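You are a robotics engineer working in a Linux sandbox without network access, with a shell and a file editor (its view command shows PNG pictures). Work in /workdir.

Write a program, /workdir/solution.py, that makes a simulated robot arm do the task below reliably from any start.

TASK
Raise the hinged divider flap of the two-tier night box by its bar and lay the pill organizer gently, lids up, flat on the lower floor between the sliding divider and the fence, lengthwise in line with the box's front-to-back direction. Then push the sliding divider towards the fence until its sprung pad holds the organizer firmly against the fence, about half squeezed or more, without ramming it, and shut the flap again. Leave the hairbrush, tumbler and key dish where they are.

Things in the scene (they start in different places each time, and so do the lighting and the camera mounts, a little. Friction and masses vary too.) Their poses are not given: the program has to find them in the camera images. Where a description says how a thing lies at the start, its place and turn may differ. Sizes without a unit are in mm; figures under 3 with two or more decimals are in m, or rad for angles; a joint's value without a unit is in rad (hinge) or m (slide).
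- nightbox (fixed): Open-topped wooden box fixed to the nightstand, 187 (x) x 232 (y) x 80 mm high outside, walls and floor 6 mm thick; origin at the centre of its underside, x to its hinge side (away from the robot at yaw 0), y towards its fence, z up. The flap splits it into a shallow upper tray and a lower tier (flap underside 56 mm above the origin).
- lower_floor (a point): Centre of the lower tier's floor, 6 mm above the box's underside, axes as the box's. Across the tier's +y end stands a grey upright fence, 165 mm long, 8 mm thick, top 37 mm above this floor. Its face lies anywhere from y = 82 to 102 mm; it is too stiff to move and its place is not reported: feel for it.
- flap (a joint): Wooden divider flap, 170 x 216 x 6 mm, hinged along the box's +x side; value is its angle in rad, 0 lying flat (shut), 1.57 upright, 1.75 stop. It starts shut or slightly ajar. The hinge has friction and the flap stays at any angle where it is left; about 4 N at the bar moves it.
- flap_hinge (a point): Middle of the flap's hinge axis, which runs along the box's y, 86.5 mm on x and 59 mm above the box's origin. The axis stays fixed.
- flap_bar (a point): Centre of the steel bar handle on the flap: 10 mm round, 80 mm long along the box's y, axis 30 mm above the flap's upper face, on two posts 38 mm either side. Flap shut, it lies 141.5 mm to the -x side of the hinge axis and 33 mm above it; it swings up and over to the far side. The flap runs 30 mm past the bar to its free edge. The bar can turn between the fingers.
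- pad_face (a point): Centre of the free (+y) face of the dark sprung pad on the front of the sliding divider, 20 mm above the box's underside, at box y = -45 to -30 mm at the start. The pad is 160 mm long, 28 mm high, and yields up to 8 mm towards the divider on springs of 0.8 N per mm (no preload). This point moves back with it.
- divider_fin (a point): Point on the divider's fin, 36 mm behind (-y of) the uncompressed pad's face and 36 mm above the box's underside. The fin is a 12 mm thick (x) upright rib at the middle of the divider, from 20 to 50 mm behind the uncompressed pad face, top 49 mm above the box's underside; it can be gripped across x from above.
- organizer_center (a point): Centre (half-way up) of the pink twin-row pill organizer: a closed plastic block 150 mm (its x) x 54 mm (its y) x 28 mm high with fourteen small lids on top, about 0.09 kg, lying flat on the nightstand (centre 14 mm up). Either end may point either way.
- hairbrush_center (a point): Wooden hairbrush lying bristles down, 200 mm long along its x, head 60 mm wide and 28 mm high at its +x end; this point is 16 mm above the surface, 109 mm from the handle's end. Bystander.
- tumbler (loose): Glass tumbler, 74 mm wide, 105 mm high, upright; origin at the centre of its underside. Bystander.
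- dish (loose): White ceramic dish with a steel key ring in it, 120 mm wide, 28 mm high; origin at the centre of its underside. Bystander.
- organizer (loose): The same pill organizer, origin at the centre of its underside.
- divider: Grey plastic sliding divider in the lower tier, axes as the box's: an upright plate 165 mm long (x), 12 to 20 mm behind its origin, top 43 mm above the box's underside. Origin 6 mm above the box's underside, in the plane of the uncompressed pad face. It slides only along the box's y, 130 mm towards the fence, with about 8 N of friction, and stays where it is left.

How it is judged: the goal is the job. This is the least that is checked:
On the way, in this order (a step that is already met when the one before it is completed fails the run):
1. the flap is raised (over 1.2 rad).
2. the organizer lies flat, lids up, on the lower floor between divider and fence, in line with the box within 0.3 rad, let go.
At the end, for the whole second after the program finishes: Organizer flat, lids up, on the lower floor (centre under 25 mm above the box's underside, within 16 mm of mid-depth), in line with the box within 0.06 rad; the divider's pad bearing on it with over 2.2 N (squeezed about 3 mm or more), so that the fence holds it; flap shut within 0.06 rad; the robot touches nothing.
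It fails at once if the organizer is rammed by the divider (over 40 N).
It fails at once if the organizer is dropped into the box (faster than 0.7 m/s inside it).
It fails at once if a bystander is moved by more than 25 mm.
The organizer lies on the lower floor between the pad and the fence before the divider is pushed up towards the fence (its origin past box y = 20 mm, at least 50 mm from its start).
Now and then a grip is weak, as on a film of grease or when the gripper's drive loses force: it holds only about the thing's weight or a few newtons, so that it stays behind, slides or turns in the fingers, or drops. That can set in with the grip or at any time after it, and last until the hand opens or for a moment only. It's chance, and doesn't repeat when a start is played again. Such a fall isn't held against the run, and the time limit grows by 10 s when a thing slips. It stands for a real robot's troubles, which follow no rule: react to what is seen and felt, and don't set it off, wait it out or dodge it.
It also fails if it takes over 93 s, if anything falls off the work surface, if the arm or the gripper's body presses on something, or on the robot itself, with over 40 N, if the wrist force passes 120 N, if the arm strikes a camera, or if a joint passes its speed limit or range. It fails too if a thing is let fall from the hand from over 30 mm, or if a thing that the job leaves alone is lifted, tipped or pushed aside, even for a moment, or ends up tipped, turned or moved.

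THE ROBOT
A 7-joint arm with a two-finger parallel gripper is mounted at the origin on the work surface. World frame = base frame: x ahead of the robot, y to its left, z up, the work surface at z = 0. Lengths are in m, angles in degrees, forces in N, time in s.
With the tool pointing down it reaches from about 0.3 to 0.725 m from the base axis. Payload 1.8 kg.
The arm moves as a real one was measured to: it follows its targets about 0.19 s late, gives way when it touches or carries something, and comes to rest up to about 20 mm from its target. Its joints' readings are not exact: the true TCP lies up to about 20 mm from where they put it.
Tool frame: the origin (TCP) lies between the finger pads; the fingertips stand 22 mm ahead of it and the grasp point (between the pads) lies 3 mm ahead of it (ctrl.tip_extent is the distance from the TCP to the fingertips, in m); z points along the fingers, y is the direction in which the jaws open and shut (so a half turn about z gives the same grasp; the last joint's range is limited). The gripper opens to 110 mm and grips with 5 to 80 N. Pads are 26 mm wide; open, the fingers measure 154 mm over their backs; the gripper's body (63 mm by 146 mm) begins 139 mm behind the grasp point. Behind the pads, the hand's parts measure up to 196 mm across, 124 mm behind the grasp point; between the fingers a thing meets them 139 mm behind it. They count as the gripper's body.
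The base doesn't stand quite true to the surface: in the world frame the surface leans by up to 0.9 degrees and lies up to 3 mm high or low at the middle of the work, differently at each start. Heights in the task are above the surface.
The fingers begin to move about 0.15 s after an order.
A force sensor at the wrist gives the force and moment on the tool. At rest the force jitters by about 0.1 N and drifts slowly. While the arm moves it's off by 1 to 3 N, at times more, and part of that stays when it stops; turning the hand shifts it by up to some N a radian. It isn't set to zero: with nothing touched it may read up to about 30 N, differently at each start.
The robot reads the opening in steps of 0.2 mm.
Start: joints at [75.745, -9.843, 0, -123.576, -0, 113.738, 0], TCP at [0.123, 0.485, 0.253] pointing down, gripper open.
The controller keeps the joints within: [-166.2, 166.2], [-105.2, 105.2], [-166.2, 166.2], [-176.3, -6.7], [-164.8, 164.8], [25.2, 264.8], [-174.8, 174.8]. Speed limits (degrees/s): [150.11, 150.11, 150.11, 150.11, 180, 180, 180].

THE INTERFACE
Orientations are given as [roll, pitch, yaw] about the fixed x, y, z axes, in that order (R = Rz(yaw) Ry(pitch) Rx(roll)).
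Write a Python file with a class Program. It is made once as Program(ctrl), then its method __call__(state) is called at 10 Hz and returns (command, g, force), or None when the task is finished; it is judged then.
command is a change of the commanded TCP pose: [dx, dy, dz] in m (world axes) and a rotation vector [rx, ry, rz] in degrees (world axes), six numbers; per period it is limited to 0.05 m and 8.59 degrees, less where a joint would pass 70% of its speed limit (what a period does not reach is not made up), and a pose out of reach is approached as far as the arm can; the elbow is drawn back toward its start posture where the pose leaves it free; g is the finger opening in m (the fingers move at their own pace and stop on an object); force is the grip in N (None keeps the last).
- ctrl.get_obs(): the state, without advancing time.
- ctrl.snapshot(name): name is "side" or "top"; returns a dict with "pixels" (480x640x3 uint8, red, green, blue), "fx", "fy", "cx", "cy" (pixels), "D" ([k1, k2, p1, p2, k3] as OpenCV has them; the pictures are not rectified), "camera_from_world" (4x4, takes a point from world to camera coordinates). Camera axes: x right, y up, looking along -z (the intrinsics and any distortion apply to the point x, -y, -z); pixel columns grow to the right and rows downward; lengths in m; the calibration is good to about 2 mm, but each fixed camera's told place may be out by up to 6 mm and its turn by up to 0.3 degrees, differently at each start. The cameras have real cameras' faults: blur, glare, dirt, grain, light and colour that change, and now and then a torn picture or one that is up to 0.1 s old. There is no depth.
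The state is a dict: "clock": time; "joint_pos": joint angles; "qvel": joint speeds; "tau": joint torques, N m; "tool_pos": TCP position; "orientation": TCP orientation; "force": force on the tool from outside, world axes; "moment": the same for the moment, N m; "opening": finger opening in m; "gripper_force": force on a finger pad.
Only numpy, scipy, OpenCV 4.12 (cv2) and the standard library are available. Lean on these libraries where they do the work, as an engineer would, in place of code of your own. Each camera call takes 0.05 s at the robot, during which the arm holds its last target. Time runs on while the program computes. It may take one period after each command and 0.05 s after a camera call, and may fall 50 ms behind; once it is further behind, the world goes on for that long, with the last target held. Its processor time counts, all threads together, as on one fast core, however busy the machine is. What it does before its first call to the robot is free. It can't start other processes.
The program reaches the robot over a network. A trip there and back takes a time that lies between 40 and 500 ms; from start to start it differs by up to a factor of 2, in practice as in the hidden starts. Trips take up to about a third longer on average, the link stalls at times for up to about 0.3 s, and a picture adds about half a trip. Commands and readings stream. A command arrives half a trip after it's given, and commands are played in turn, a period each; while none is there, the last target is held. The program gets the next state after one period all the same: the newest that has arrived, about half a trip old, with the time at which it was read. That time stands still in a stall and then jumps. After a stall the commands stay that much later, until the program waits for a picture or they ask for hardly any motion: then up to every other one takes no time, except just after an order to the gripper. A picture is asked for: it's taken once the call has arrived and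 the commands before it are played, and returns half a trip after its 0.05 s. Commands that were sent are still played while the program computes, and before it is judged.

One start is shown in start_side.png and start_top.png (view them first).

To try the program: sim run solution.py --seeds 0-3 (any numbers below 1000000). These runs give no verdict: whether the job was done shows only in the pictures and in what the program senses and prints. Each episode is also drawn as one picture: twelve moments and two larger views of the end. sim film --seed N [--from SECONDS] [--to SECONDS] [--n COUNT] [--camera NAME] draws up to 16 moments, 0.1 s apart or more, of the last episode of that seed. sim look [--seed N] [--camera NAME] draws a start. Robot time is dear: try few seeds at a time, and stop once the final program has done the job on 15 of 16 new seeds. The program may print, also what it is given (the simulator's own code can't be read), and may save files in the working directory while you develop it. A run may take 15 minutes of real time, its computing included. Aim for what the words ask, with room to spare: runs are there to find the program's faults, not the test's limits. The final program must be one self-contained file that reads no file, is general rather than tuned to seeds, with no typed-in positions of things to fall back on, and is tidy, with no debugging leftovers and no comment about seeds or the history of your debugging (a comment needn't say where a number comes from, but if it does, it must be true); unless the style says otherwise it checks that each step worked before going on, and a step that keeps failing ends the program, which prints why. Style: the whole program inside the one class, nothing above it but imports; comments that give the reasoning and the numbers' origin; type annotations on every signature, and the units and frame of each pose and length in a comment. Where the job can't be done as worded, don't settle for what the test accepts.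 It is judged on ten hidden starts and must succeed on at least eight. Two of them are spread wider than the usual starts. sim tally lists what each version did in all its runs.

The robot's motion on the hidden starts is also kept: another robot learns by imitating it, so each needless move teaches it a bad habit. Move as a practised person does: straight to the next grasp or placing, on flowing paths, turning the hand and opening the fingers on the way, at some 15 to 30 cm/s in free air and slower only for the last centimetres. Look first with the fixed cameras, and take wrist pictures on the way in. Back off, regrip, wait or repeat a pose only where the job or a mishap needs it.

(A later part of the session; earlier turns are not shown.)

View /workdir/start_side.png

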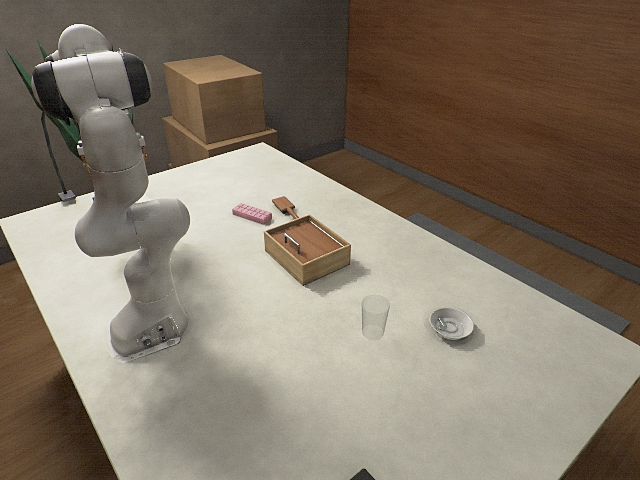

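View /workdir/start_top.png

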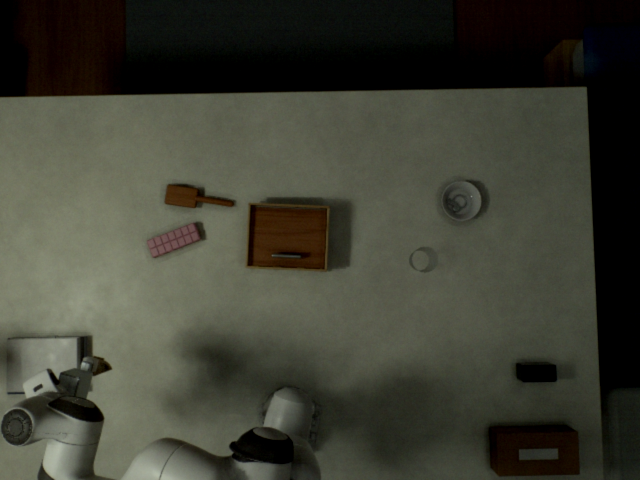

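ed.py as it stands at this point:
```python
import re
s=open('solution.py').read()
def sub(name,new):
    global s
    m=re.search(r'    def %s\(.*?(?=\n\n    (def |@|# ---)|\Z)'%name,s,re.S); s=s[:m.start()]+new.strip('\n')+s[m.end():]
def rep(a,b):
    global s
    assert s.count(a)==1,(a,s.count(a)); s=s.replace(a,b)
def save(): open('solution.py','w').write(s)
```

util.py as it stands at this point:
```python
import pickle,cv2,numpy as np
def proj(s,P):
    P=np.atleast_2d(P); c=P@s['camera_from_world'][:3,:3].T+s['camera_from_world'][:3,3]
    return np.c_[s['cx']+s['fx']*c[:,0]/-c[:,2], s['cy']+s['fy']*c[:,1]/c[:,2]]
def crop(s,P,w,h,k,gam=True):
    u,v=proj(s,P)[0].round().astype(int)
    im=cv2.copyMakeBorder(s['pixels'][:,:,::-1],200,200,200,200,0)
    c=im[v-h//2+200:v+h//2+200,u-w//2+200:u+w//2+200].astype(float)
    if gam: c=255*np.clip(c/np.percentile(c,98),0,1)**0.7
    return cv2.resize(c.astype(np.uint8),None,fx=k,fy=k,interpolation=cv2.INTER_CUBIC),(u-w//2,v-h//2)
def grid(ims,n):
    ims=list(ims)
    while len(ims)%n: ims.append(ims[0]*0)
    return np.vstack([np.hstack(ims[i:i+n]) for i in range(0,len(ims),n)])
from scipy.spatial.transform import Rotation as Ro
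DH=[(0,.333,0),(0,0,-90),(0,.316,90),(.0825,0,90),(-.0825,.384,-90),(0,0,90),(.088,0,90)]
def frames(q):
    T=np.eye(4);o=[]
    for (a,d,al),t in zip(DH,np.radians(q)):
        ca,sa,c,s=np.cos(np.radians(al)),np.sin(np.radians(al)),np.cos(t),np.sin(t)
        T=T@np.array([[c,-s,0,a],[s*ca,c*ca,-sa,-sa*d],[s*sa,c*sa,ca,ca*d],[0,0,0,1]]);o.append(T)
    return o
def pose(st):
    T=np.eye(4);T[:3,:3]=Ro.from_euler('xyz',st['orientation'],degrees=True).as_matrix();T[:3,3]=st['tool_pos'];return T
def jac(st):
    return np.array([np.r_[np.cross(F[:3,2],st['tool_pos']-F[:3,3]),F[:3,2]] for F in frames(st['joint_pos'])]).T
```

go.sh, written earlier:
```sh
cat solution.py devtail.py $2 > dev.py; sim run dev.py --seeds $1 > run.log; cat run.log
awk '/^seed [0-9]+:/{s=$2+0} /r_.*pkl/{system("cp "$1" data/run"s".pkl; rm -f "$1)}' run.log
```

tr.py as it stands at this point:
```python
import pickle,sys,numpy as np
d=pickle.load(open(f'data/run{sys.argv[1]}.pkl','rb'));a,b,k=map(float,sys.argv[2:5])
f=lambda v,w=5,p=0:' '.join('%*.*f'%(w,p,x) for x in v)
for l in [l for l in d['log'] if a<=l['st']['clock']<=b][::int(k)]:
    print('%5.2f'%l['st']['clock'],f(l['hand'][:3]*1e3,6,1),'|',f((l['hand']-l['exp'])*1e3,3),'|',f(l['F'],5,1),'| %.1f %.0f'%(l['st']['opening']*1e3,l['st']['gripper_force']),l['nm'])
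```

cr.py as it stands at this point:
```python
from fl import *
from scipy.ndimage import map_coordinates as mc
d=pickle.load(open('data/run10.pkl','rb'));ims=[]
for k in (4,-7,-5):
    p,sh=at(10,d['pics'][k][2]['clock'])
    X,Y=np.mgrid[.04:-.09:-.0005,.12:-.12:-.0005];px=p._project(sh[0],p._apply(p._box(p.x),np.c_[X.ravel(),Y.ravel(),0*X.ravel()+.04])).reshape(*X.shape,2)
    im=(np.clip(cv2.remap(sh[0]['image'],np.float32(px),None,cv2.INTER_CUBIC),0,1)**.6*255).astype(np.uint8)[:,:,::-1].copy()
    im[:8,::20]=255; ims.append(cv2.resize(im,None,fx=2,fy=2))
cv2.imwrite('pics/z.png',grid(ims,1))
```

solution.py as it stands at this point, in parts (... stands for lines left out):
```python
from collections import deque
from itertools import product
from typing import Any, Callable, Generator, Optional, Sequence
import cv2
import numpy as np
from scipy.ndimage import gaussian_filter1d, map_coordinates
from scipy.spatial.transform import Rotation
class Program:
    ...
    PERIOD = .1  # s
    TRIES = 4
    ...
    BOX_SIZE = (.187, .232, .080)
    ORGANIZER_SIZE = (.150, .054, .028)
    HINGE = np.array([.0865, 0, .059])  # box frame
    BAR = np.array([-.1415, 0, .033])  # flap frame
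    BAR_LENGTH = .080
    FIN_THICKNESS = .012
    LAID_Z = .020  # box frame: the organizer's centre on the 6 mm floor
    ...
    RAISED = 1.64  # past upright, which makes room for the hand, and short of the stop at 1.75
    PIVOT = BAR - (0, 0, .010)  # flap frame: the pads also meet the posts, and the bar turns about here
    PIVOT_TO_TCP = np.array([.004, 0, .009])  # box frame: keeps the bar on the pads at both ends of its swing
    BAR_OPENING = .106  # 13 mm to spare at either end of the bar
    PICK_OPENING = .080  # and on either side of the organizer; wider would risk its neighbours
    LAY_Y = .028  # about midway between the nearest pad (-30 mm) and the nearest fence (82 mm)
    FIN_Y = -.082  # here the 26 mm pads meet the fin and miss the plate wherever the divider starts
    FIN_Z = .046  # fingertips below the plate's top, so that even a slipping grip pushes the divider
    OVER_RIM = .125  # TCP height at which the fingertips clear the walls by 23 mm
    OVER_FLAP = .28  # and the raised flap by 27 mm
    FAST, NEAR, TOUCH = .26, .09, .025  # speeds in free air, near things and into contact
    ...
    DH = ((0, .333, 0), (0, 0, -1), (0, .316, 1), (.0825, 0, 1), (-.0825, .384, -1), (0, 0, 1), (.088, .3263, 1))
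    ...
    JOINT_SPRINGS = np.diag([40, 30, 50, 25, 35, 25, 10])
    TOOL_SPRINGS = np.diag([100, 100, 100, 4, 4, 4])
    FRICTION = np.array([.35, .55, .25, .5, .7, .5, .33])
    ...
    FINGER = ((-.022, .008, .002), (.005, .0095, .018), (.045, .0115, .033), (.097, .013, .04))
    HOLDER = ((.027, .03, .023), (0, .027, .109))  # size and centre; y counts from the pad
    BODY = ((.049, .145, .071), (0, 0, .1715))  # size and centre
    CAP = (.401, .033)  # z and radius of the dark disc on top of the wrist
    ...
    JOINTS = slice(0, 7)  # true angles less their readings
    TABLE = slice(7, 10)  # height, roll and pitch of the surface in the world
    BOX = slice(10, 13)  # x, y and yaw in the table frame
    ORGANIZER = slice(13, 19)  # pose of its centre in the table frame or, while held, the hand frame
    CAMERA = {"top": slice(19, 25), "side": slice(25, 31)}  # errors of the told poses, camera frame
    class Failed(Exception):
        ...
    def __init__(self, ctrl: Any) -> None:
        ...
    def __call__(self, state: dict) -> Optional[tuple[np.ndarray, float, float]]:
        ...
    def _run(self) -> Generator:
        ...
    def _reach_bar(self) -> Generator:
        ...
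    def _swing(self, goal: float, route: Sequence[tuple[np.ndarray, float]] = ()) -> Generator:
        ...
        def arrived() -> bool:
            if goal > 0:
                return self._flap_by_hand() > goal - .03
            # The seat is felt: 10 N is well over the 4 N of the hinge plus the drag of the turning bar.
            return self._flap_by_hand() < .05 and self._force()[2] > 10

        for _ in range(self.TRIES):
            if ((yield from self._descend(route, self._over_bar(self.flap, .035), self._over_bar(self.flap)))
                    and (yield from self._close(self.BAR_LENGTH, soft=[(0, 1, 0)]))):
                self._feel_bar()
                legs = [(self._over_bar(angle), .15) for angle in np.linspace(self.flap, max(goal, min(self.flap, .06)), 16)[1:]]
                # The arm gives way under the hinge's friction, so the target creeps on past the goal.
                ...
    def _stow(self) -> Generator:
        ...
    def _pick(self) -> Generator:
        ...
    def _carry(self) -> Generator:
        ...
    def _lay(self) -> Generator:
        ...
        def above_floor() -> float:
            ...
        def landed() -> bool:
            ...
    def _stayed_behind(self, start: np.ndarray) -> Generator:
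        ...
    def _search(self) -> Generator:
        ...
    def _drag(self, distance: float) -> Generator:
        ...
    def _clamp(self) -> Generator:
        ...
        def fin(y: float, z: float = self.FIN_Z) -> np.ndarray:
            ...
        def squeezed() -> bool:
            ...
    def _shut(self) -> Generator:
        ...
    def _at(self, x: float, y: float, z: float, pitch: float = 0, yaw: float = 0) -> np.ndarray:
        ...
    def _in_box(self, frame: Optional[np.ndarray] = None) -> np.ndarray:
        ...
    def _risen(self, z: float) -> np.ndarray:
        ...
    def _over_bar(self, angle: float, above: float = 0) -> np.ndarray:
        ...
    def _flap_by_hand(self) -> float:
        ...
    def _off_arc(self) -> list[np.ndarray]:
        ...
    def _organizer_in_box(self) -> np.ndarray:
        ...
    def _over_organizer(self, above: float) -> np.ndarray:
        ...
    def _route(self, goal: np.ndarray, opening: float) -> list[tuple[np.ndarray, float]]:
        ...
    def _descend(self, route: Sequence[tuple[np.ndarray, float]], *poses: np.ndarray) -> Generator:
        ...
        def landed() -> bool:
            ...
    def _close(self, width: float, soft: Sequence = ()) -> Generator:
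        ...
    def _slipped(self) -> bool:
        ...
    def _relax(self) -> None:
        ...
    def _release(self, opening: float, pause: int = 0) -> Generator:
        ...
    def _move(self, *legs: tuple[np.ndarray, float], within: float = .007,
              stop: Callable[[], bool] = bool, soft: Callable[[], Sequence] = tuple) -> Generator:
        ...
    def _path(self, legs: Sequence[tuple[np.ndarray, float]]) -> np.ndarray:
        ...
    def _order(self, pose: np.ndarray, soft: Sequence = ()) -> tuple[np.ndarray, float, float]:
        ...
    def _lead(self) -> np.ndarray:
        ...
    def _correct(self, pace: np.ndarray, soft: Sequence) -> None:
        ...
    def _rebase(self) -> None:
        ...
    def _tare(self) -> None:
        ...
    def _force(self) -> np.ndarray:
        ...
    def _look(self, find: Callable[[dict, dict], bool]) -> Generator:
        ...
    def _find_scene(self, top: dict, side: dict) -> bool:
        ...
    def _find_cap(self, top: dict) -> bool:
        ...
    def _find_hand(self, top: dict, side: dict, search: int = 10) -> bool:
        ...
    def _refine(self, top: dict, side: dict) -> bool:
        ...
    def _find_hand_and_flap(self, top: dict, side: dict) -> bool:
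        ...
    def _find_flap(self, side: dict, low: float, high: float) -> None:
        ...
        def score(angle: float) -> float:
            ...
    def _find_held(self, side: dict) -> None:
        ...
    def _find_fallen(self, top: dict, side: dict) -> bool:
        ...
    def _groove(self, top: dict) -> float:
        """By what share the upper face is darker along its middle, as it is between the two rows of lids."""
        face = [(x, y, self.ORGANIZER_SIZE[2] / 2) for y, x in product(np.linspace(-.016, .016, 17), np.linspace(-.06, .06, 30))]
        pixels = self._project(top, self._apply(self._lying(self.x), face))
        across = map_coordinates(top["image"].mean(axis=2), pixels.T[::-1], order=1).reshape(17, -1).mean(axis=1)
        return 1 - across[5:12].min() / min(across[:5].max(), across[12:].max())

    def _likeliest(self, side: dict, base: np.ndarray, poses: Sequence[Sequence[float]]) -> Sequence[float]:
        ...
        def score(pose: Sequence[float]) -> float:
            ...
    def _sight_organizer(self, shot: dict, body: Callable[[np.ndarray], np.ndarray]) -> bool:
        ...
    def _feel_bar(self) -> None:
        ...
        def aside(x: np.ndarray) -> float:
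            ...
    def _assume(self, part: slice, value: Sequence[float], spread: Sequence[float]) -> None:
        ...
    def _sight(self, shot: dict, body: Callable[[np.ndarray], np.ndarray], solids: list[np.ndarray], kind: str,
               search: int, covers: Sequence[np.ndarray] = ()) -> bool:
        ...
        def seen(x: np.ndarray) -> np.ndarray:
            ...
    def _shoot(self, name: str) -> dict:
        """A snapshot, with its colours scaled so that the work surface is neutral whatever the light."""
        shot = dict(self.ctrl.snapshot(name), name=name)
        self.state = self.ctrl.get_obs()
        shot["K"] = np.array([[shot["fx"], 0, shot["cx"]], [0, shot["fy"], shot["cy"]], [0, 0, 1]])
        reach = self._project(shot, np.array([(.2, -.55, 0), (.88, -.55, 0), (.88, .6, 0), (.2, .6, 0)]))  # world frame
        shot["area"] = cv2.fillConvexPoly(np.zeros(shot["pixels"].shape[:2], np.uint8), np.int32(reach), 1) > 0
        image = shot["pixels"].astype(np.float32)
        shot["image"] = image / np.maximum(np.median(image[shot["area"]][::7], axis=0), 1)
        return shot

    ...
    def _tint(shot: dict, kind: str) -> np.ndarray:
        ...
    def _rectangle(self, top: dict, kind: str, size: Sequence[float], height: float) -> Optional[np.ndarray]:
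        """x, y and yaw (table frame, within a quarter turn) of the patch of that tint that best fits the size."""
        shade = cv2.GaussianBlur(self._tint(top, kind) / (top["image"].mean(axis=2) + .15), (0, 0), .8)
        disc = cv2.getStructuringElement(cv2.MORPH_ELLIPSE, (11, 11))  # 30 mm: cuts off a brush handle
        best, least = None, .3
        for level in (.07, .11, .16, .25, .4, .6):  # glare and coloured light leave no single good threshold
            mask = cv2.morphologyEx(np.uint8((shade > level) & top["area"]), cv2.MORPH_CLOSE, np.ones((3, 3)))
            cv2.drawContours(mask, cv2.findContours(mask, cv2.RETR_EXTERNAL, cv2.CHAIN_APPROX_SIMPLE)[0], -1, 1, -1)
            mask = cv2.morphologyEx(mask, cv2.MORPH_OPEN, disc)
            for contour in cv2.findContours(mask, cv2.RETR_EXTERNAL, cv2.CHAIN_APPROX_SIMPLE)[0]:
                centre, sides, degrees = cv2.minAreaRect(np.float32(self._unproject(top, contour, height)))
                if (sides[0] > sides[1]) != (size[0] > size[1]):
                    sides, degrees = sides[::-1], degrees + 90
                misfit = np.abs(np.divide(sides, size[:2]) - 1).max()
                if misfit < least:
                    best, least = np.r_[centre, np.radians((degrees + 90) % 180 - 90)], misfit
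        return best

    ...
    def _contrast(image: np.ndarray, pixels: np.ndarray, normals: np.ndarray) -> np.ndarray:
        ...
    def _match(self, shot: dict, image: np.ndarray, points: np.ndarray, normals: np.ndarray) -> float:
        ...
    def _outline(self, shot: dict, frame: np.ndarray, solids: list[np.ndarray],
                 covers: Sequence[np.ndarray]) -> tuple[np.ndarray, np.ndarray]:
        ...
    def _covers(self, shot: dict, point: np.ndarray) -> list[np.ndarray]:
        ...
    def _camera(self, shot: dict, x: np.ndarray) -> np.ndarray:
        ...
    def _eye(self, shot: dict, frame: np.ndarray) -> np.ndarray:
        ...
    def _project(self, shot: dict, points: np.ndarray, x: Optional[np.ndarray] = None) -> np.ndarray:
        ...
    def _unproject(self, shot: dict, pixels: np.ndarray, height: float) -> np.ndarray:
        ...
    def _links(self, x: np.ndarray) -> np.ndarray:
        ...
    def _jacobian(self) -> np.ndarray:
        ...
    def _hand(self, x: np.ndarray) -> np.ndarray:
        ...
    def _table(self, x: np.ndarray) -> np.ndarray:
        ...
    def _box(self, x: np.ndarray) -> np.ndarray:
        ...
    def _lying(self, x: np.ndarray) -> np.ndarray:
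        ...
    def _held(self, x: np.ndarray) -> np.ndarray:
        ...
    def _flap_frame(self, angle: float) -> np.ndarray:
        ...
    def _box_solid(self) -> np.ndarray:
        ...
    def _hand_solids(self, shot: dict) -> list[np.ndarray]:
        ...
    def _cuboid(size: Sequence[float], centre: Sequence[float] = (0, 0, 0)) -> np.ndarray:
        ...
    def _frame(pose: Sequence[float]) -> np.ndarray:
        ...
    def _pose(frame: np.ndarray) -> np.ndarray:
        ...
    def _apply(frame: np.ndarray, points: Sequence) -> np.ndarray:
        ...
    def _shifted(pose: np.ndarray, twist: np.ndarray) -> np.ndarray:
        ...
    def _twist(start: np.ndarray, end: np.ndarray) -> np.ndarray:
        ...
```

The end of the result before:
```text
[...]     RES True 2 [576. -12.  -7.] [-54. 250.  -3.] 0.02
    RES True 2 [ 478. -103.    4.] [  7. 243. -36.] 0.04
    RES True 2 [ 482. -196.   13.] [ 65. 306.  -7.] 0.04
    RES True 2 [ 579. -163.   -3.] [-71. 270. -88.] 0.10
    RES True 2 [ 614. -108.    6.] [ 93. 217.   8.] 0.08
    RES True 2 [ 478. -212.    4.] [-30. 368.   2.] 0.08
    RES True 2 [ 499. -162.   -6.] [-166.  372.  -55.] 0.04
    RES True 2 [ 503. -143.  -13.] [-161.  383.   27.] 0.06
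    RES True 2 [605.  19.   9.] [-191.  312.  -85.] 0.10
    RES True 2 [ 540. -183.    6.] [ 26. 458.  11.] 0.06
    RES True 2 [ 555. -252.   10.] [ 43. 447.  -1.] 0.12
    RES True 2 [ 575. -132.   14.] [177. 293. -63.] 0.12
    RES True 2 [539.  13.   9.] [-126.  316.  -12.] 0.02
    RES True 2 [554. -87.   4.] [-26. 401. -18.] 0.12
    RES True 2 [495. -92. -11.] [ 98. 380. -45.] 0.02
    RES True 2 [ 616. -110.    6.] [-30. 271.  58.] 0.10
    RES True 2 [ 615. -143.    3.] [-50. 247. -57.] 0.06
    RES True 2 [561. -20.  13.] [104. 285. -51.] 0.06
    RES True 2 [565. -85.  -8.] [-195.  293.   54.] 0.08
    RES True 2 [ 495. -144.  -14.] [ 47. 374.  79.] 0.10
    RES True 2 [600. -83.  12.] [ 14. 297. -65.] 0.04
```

```bash
cd /workdir; python3 - <<'E'
from ed import *
rep('''                legs = [(self._over_bar(angle), .15) for angle in np.linspace(self.flap, max(goal, min(self.flap, .06)), 16)[1:]]
''','''                angles = np.linspace(self.flap, max(goal, min(self.flap, .06)), 16)[1:]  # brisk until near the seat
                legs = [(self._over_bar(angle), .15) for angle in angles]
''')
rep("/ 2) for y, x in product(","/ 2)\n                for y, x in product(")
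rep('''            cv2.drawContours(mask, cv2.findContours(mask, cv2.RETR_EXTERNAL, cv2.CHAIN_APPROX_SIMPLE)[0], -1, 1, -1)''','''            cv2.drawContours(mask, cv2.findContours(mask, cv2.RETR_EXTERNAL, cv2.CHAIN_APPROX_SIMPLE)[0], -1, 1, -1)''')
rep('''        reach = self._project(shot, np.array([(.2, -.55, 0), (.88, -.55, 0), (.88, .6, 0), (.2, .6, 0)]))  # world frame
''','''        # Things are sought on all of the surface ahead of the robot (world frame), to well past its reach.
        reach = self._project(shot, np.array([(.2, -.55, 0), (.88, -.55, 0), (.88, .6, 0), (.2, .6, 0)]))
'''.replace("on all of the surface ahead of the robot (world frame), to well past its reach","anywhere in this stretch of the surface ahead of the robot (world frame)"))
save()
E
for s in 37 43 44; do bash go.sh $s | grep -vE "t=0\.[23]|pkl|1 run"; done; for s in 37 43 44; do python3 - $s <<'E'
import pickle,sys,numpy as np
L=pickle.load(open(f'data/run{sys.argv[1]}.pkl','rb'))['log'];o={}
for l in L: o[l['nm']]=max(o.get(l['nm'],0),np.linalg.norm(l['st']['force']-L[0]['st']['force']))
print({k:round(v) for k,v in o.items()});q=np.array([l['st']['joint_pos'] for l in L]);print(q.min(0).round(),q.max(0).round())
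E
done
```

```text
seed 37: ran (36.01 s, 0.29 s of it while the program computed)
  peaks (forces smoothed over 0.04 s; joint_speed as a share of its limit): {'wrist_N': 18.13, 'joint_speed': 0.37}
  printed:
       t=4.6 top dark share 1.00 sur 0.5 [0 1] [-1.8  0.8 -0.6]
       t=4.6 side any share 0.68 sur 6.6 [-3 -1] [-7.2  7.2  2.2]
      t=6.4 close 0.08 True err [-2. -0. -2. -1.  5. -2.] F [-1.3 -1.6  1.6] g 40 flap 0.08
      t=8.5 relax _swing [ 122.   -2.  207.    7. -100.    2.] F [-4.   0.   1.9] flap 1.63 open 79.9 
       t=11.8 top dark share 1.00 sur 0.2 [0 0] [ 0.1 -0.3  0.3]
       t=11.8 side any share 0.76 sur 5.6 [-1  1] [-1.   1.4 -2.1]
      t=13.5 close 0.054 True err [-2.  0. -2.  1.  3. -0.] F [ 0.3 -0.   1.1] g 40 flap 1.69
       t=15.8 side pink share 0.95 sur 0.6 [0 0] [0.  0.1 0. ]
      t=17.8 relax _lay [-0. 27. 38.  0. -9. -1.] F [-1.6  0.5  9.2] flap 1.69 open 51.1 [-0. 27. 25.  1.  7.  2.]
      t=22.3 close 0.012 True err [ 1.  0. -5.  5.  8.  5.] F [ 0.8 -0.7 -3.4] g 40 flap 1.69
      t=25.1 relax _clamp [   -1.    -4.    41.     5.    -1. -1578.] F [ -1.1 -16.4  -0.4] flap 1.69 open 9.8 
      t=30.1 close 0.08 True err [ 2. -1. -6.  4. -3. -1.] F [ 1.   0.  -1.4] g 40 flap 1.69
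      t=32.8 relax _swing [-49.  -1.  94.   7.   0.  -5.] F [ 0.5 -0.6 11.5] flap 0.03 open 77.3 
    Done: the organizer is clamped and the flap is shut.
    [ 0.0029 -0.0026  0.     -0.0058  0.0169 -0.0324  0.0142 -0.0002 -0.0104 -0.0096  0.6147 -0.1108  0.1026]
seed 37 drawn, picture: /workdir/pics/film_65_37.png
seed 43: ran (36.02 s, 0.23 s of it while the program computed)
  peaks (forces smoothed over 0.04 s; joint_speed as a share of its limit): {'wrist_N': 19.91, 'joint_speed': 0.35}
  printed:
       t=4.8 top dark share 0.95 sur 2.5 [-3  0] [-1.7  7.2 -7. ]
       t=4.8 side any share 0.71 sur 2.9 [-2  0] [-4.6  5.3 -0.5]
      t=6.4 close 0.08 True err [-2.  1. -3.  2.  6. -1.] F [-1.2 -0.2  1.6] g 40 flap 0.12
      t=8.4 relax _swing [119.  -2. 206.  -1. -49.   1.] F [-3.5  0.4  1.9] flap 1.62 open 79.4 
       t=12.1 top dark share 0.85 sur 15.6 [ 2 -1] [-0.6  2.  -0.8]
       t=12.1 side any share 0.75 sur 2.7 [1 0] [ 0.  -1.9  0.3]
      t=13.8 close 0.054 True err [-2.  1. -3.  1.  5.  1.] F [-0.1  0.1  2.2] g 40 flap 1.64
       t=16.7 side pink share 0.91 sur 0.5 [0 0] [-0. -0.  0.]
      t=18.5 relax _lay [-3. 28. 33.  2. -4. -2.] F [-0.3  0.4  4.4] flap 1.64 open 51.8 [ -2.  28.  21.   2. -11.  -6.]
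      t=22.5 close 0.012 True err [-1.  0.  1. -3.  3. 16.] F [-3.9  1.2  3.6] g 40 flap 1.64
      t=25.3 relax _clamp [   -4.    -7.    40.     4.    -5. -1572.] F [ -0.7 -17.2  -3.6] flap 1.64 open 9.8 
      t=29.9 close 0.08 True err [ 3. -0. -0. 13. -1.  2.] F [-0.2 -0.2 -0.5] g 40 flap 1.64
      t=32.6 relax _swing [-49.  -0.  85. -14. -11. -18.] F [-0.1  1.6 10.1] flap 0.00 open 80.6 
    Done: the organizer is clamped and the flap is shut.
    [-0.0033  0.0113  0.0032 -0.0012  0.0116 -0.0234  0.013  -0.0011 -0.0051 -0.0019  0.5555 -0.2562  0.1707]
seed 43 drawn, picture: /workdir/pics/film_66_43.png
seed 44: ran (37.53 s, 0.25 s of it while the program computed)
  peaks (forces smoothed over 0.04 s; joint_speed as a share of its limit): {'wrist_N': 22.08, 'joint_speed': 0.36}
  printed:
       t=4.5 top dark share 1.00 sur 0.5 [-2  0] [-0.7  3.4 -3.5]
       t=4.5 side any share 0.78 sur 4.0 [-3 -1] [-3.7  7.9  2. ]
      t=6.3 close 0.08 True err [-2. -0. -2. -0.  6. -3.] F [-1.4 -0.3  1.2] g 40 flap 0.12
      t=8.4 relax _swing [123.  -2. 209.  -2. -38.   1.] F [-3.1  0.8  1.5] flap 1.64 open 79.9 
       t=11.8 top dark share 0.97 sur 1.9 [1 1] [-1.   0.8 -1. ]
       t=11.8 side any share 0.72 sur 1.1 [0 0] [-0.3 -0.9  1. ]
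      t=13.6 close 0.054 True err [-2.  1. -3. -5. -0. -2.] F [-0.   0.2  0.4] g 40 flap 1.70
       t=16.6 side pink share 0.95 sur 0.5 [0 0] [ 0.  0. -0.]
      t=18.4 relax _lay [-2. 28. 34. -1. -2. -2.] F [-1.2  0.8  4.9] flap 1.70 open 51.8 [-2. 28. 22. -1.  7. -4.]
      t=22.6 close 0.012 True err [-2. -1. -0. -9. -0. 11.] F [-3.  -0.   2.2] g 40 flap 1.70
      t=25.8 relax _clamp [   -2.     9.    40.     4.     8. -1580.] F [ -0.3 -17.9  -3.1] flap 1.70 open 10.1 
      t=31.2 close 0.08 True err [  5.  -1. -10.   5.  -5.   3.] F [ 2.1 -1.  -2.2] g 40 flap 1.70
      t=33.9 relax _swing [-47.  -1.  92. -18. -18. -18.] F [ 1.3  1.1 11.9] flap 0.01 open 80.4 
    Done: the organizer is clamped and the flap is shut.
    [-0.0021  0.0001  0.0029 -0.007   0.0176 -0.024   0.005  -0.0013 -0.005  -0.0128  0.5753 -0.1347  0.2376]
seed 44 drawn, picture: /workdir/pics/film_67_44.png
{'_reach_bar/_move': 2, '_swing/_descend/_move': 1, '_swing/_close/_close': 2, '_swing/_move': 9, '_swing/_release': 4, '_stow/_pick/_move': 3, '_stow/_pick/_descend/_move': 1, '_stow/_pick/_close/_close': 1, '_stow/_carry/_move': 3, '_stow/_lay/_move': 6, '_stow/_lay/_release': 10, '_clamp/_descend/_move': 3, '_clamp/_close/_close': 4, '_clamp/_move': 14, '_clamp/_release': 18, '_shut/_swing/_descend/_move': 3, '_shut/_swing/_close/_close': 3, '_shut/_swing/_move': 7, '_shut/_swing/_release': 11, '_shut/_move': 2, '': 1}
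[ -11.  -29.  -28. -146.  -10.  103.  -21.] [ 76.  37.   5. -72.   4. 140.  74.]
{'_reach_bar/_move': 3, '_swing/_descend/_move': 2, '_swing/_close/_close': 5, '_swing/_move': 9, '_swing/_release': 4, '_stow/_pick/_move': 3, '_stow/_pick/_descend/_move': 1, '_stow/_pick/_close/_close': 2, '_stow/_carry/_move': 4, '_stow/_lay/_move': 2, '_stow/_lay/_release': 5, '_clamp/_descend/_move': 4, '_clamp/_close/_close': 3, '_clamp/_move': 14, '_clamp/_release': 20, '_shut/_swing/_descend/_move': 3, '_shut/_swing/_close/_close': 1, '_shut/_swing/_move': 11, '_shut/_swing/_release': 14, '_shut/_move': 3, '': 1}
[ -26.  -38.  -34. -151.  -15.  105.  -41.] [ 76.  30.  10. -76.   5. 145.  54.]
{'_reach_bar/_move': 3, '_swing/_descend/_move': 2, '_swing/_close/_close': 18, '_swing/_move': 8, '_swing/_release': 4, '_stow/_pick/_move': 4, '_stow/_pick/_descend/_move': 2, '_stow/_pick/_close/_close': 1, '_stow/_carry/_move': 3, '_stow/_lay/_move': 2, '_stow/_lay/_release': 6, '_clamp/_descend/_move': 2, '_clamp/_close/_close': 2, '_clamp/_move': 15, '_clamp/_release': 23, '_shut/_swing/_descend/_move': 4, '_shut/_swing/_close/_close': 4, '_shut/_swing/_move': 9, '_shut/_swing/_release': 17, '_shut/_move': 2, '': 0}
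[ -15.  -34.  -31. -149.  -13.  105.  -31.] [ 76.  39.   5. -78.   3. 144.  65.]
```

```bash
cd /workdir; sim run solution.py --seeds 100-107 | tee f1.log; sim film --seed 100 --from 26 --to 40 --n 4 --camera top
```

```text
seed 100: ran (34.58 s, 0.23 s of it while the program computed)
  peaks (forces smoothed over 0.04 s; joint_speed as a share of its limit): {'wrist_N': 17.71, 'joint_speed': 0.37}
  printed:
    Done: the organizer is clamped and the flap is shut.
seed 101: ran (35.82 s, 0.23 s of it while the program computed)
  peaks (forces smoothed over 0.04 s; joint_speed as a share of its limit): {'wrist_N': 17.44, 'joint_speed': 0.39}
  printed:
    Done: the organizer is clamped and the flap is shut.
seed 102: ran (35.96 s, 0.24 s of it while the program computed)
  peaks (forces smoothed over 0.04 s; joint_speed as a share of its limit): {'wrist_N': 18.36, 'joint_speed': 0.36}
  printed:
    Done: the organizer is clamped and the flap is shut.
seed 103: ran (37.23 s, 0.24 s of it while the program computed)
  peaks (forces smoothed over 0.04 s; joint_speed as a share of its limit): {'wrist_N': 21.19, 'joint_speed': 0.35}
  printed:
    Done: the organizer is clamped and the flap is shut.
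seed 104: ran (36.03 s, 0.22 s of it while the program computed)
  peaks (forces smoothed over 0.04 s; joint_speed as a share of its limit): {'wrist_N': 19.04, 'joint_speed': 0.35}
  printed:
    Done: the organizer is clamped and the flap is shut.
seed 105: ran (35.02 s, 0.23 s of it while the program computed)
  peaks (forces smoothed over 0.04 s; joint_speed as a share of its limit): {'wrist_N': 19.09, 'joint_speed': 0.38}
  printed:
    Done: the organizer is clamped and the flap is shut.
seed 106: ran (36.43 s, 0.23 s of it while the program computed)
  peaks (forces smoothed over 0.04 s; joint_speed as a share of its limit): {'wrist_N': 18.14, 'joint_speed': 0.34}
  printed:
    Done: the organizer is clamped and the flap is shut.
seed 107: ran (36.84 s, 0.24 s of it while the program computed)
  peaks (forces smoothed over 0.04 s; joint_speed as a share of its limit): {'wrist_N': 18.69, 'joint_speed': 0.36}
  printed:
    Done: the organizer is clamped and the flap is shut.
seed 100 drawn, picture: /workdir/pics/film_75_100.png
seed 101 drawn, picture: /workdir/pics/film_75_101.png
seed 102 drawn, picture: /workdir/pics/film_75_102.png
seed 103 drawn, picture: /workdir/pics/film_75_103.png
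seed 104 drawn, picture: /workdir/pics/film_75_104.png
seed 105 drawn, picture: /workdir/pics/film_75_105.png
seed 106 drawn, picture: /workdir/pics/film_75_106.png
seed 107 drawn, picture: /workdir/pics/film_75_107.png
8 run
picture: /workdir/pics/part_0_100.png
```

```bash
cd /workdir; sim run solution.py --seeds 108-115 | tee f2.log | grep -v drawn; sim tally | tail -2
cat f1.log f2.log | awk '/^seed [0-9]+: ran/{gsub(/[(:]/,""); print $2,$4-7.6}' | while read s t; do sim film --seed $s --from $t --to $(python3 -c "print($t+.2)") --n 1 --camera top; done > films.txt; cat films.txt | head -3; python3 -c "
import cv2
print(cv2.imread(open('films.txt').readline().split()[-1]).shape)"
```

```text
seed 108: ran (34.78 s, 0.23 s of it while the program computed)
  peaks (forces smoothed over 0.04 s; joint_speed as a share of its limit): {'wrist_N': 16.95, 'joint_speed': 0.35}
  printed:
    Done: the organizer is clamped and the flap is shut.
seed 109: ran (35.03 s, 0.24 s of it while the program computed)
  peaks (forces smoothed over 0.04 s; joint_speed as a share of its limit): {'wrist_N': 17.52, 'joint_speed': 0.37}
  printed:
    Done: the organizer is clamped and the flap is shut.
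seed 110: ran (36.35 s, 0.26 s of it while the program computed)
  peaks (forces smoothed over 0.04 s; joint_speed as a share of its limit): {'wrist_N': 17.88, 'joint_speed': 0.35}
  printed:
    Done: the organizer is clamped and the flap is shut.
seed 111: ran (35.34 s, 0.23 s of it while the program computed)
  peaks (forces smoothed over 0.04 s; joint_speed as a share of its limit): {'wrist_N': 18.07, 'joint_speed': 0.35}
  printed:
    Done: the organizer is clamped and the flap is shut.
seed 112: ran (35.14 s, 0.24 s of it while the program computed)
  peaks (forces smoothed over 0.04 s; joint_speed as a share of its limit): {'wrist_N': 17.69, 'joint_speed': 0.35}
  printed:
    Done: the organizer is clamped and the flap is shut.
seed 113: ran (35.18 s, 0.23 s of it while the program computed)
  peaks (forces smoothed over 0.04 s; joint_speed as a share of its limit): {'wrist_N': 17.61, 'joint_speed': 0.34}
  printed:
    Done: the organizer is clamped and the flap is shut.
seed 114: ran (36.62 s, 0.25 s of it while the program computed)
  peaks (forces smoothed over 0.04 s; joint_speed as a share of its limit): {'wrist_N': 18.65, 'joint_speed': 0.4}
  printed:
    Done: the organizer is clamped and the flap is shut.
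seed 115: ran (36.62 s, 0.28 s of it while the program computed)
  peaks (forces smoothed over 0.04 s; joint_speed as a share of its limit): {'wrist_N': 17.4, 'joint_speed': 0.35}
  printed:
    Done: the organizer is clamped and the flap is shut.
8 run
version 13, dev.py: 3 runs, on seeds 37,43-44; peak wrist force 22 N, highest fall 0 mm, largest shift of a thing to be left alone 0 mm
version 14, solution.py as it stands: 16 runs, on seeds 100-115; peak wrist force 21 N, highest fall 0 mm, largest shift of a thing to be left alone 0 mm
picture: /workdir/pics/part_1_100.png
picture: /workdir/pics/part_2_101.png
picture: /workdir/pics/part_3_102.png
(450, 1200, 3)
```

```bash
cd /workdir; python3 - <<'E'
from util import *
import glob
ims=[]
for l in open('films.txt'):
    f=l.split()[-1];s=f.split('_')[-1];a=cv2.imread(f)[150:310,215:375];b=cv2.imread(glob.glob('pics/film_*_'+s)[0])[835:995,825:985]
    ims+=[cv2.resize((255*np.clip(c/np.percentile(c,97),0,1)**.7).astype(np.uint8),(320,320),interpolation=cv2.INTER_CUBIC) for c in (a,b)]
cv2.imwrite('pics/z.png',grid(ims,6))
E
python3 - <<'E'
import ast
t=ast.parse(open('/workdir/solution.py').read());print([type(n).__name__ for n in t.body])
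print([n.name for n in ast.walk(t) if isinstance(n,ast.FunctionDef) and (n.returns is None or any(a.annotation is None and a.arg!='self' for a in n.args.args))])
E
grep -nE "seed|_note|open\(|print" solution.py
```

View /workdir/pics/z.png

```text
['ImportFrom', 'ImportFrom', 'ImportFrom', 'Import', 'Import', 'ImportFrom', 'ImportFrom', 'ClassDef']
[]
107:            print(f"Stopped: {reason}.")
121:        print("Done: the organizer is clamped and the flap is shut.")
165:            print("The bar was missed or has slipped; looking for it.")
177:            print("The organizer was missed or has slipped; looking for it.")
```

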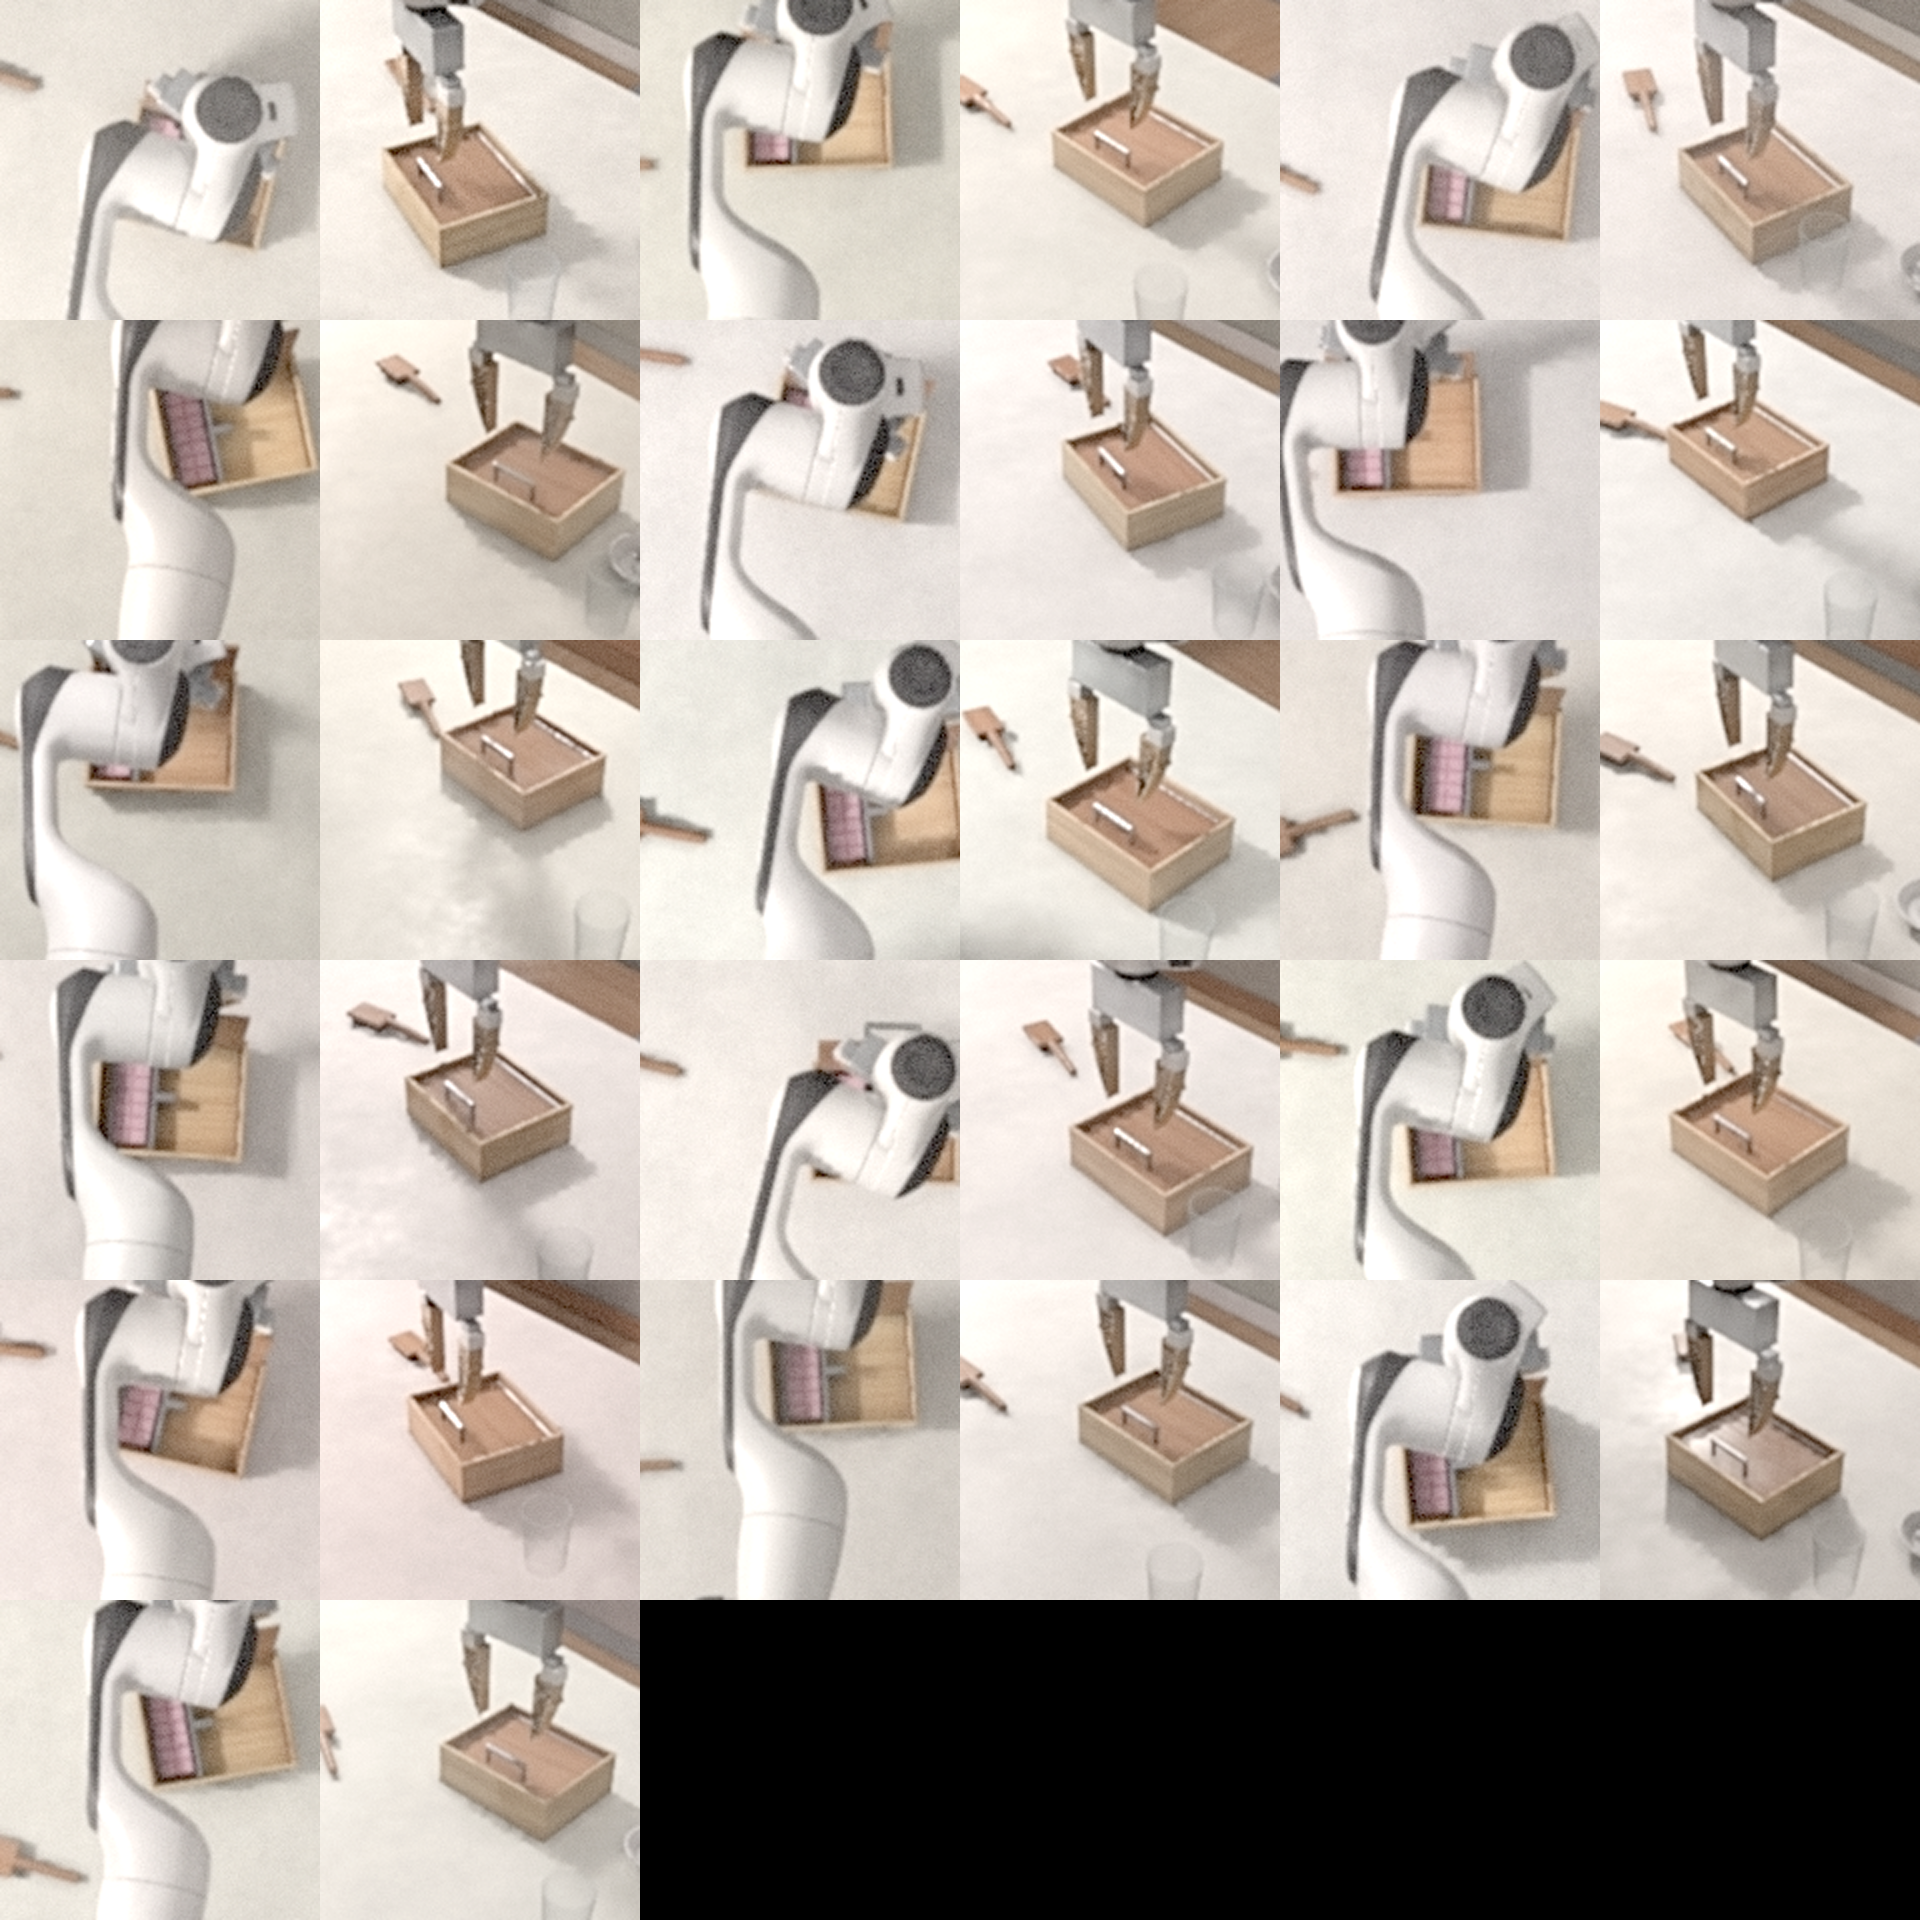

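```bash
cd /workdir; for a in "100 28.5 28.7" "104 29.9 30.1" "110 30.2 30.4"; do set -- $a; sim film --seed $1 --from $2 --to $3 --n 1 --camera top; done > films.txt; python3 -c "
from util import *
cv2.imwrite('pics/z.png',grid([cv2.resize(cv2.imread(l.split()[-1])[140:310,225:395],(510,510),interpolation=cv2.INTER_CUBIC) for l in open('films.txt')],3))"
```

View /workdir/pics/z.png

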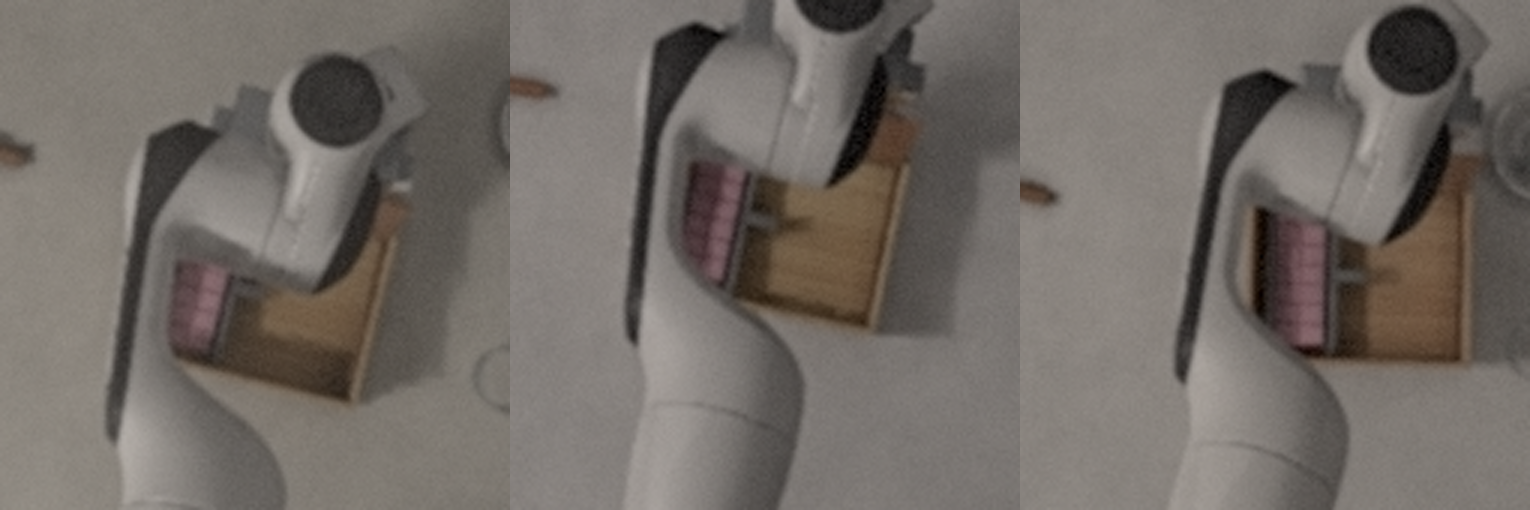

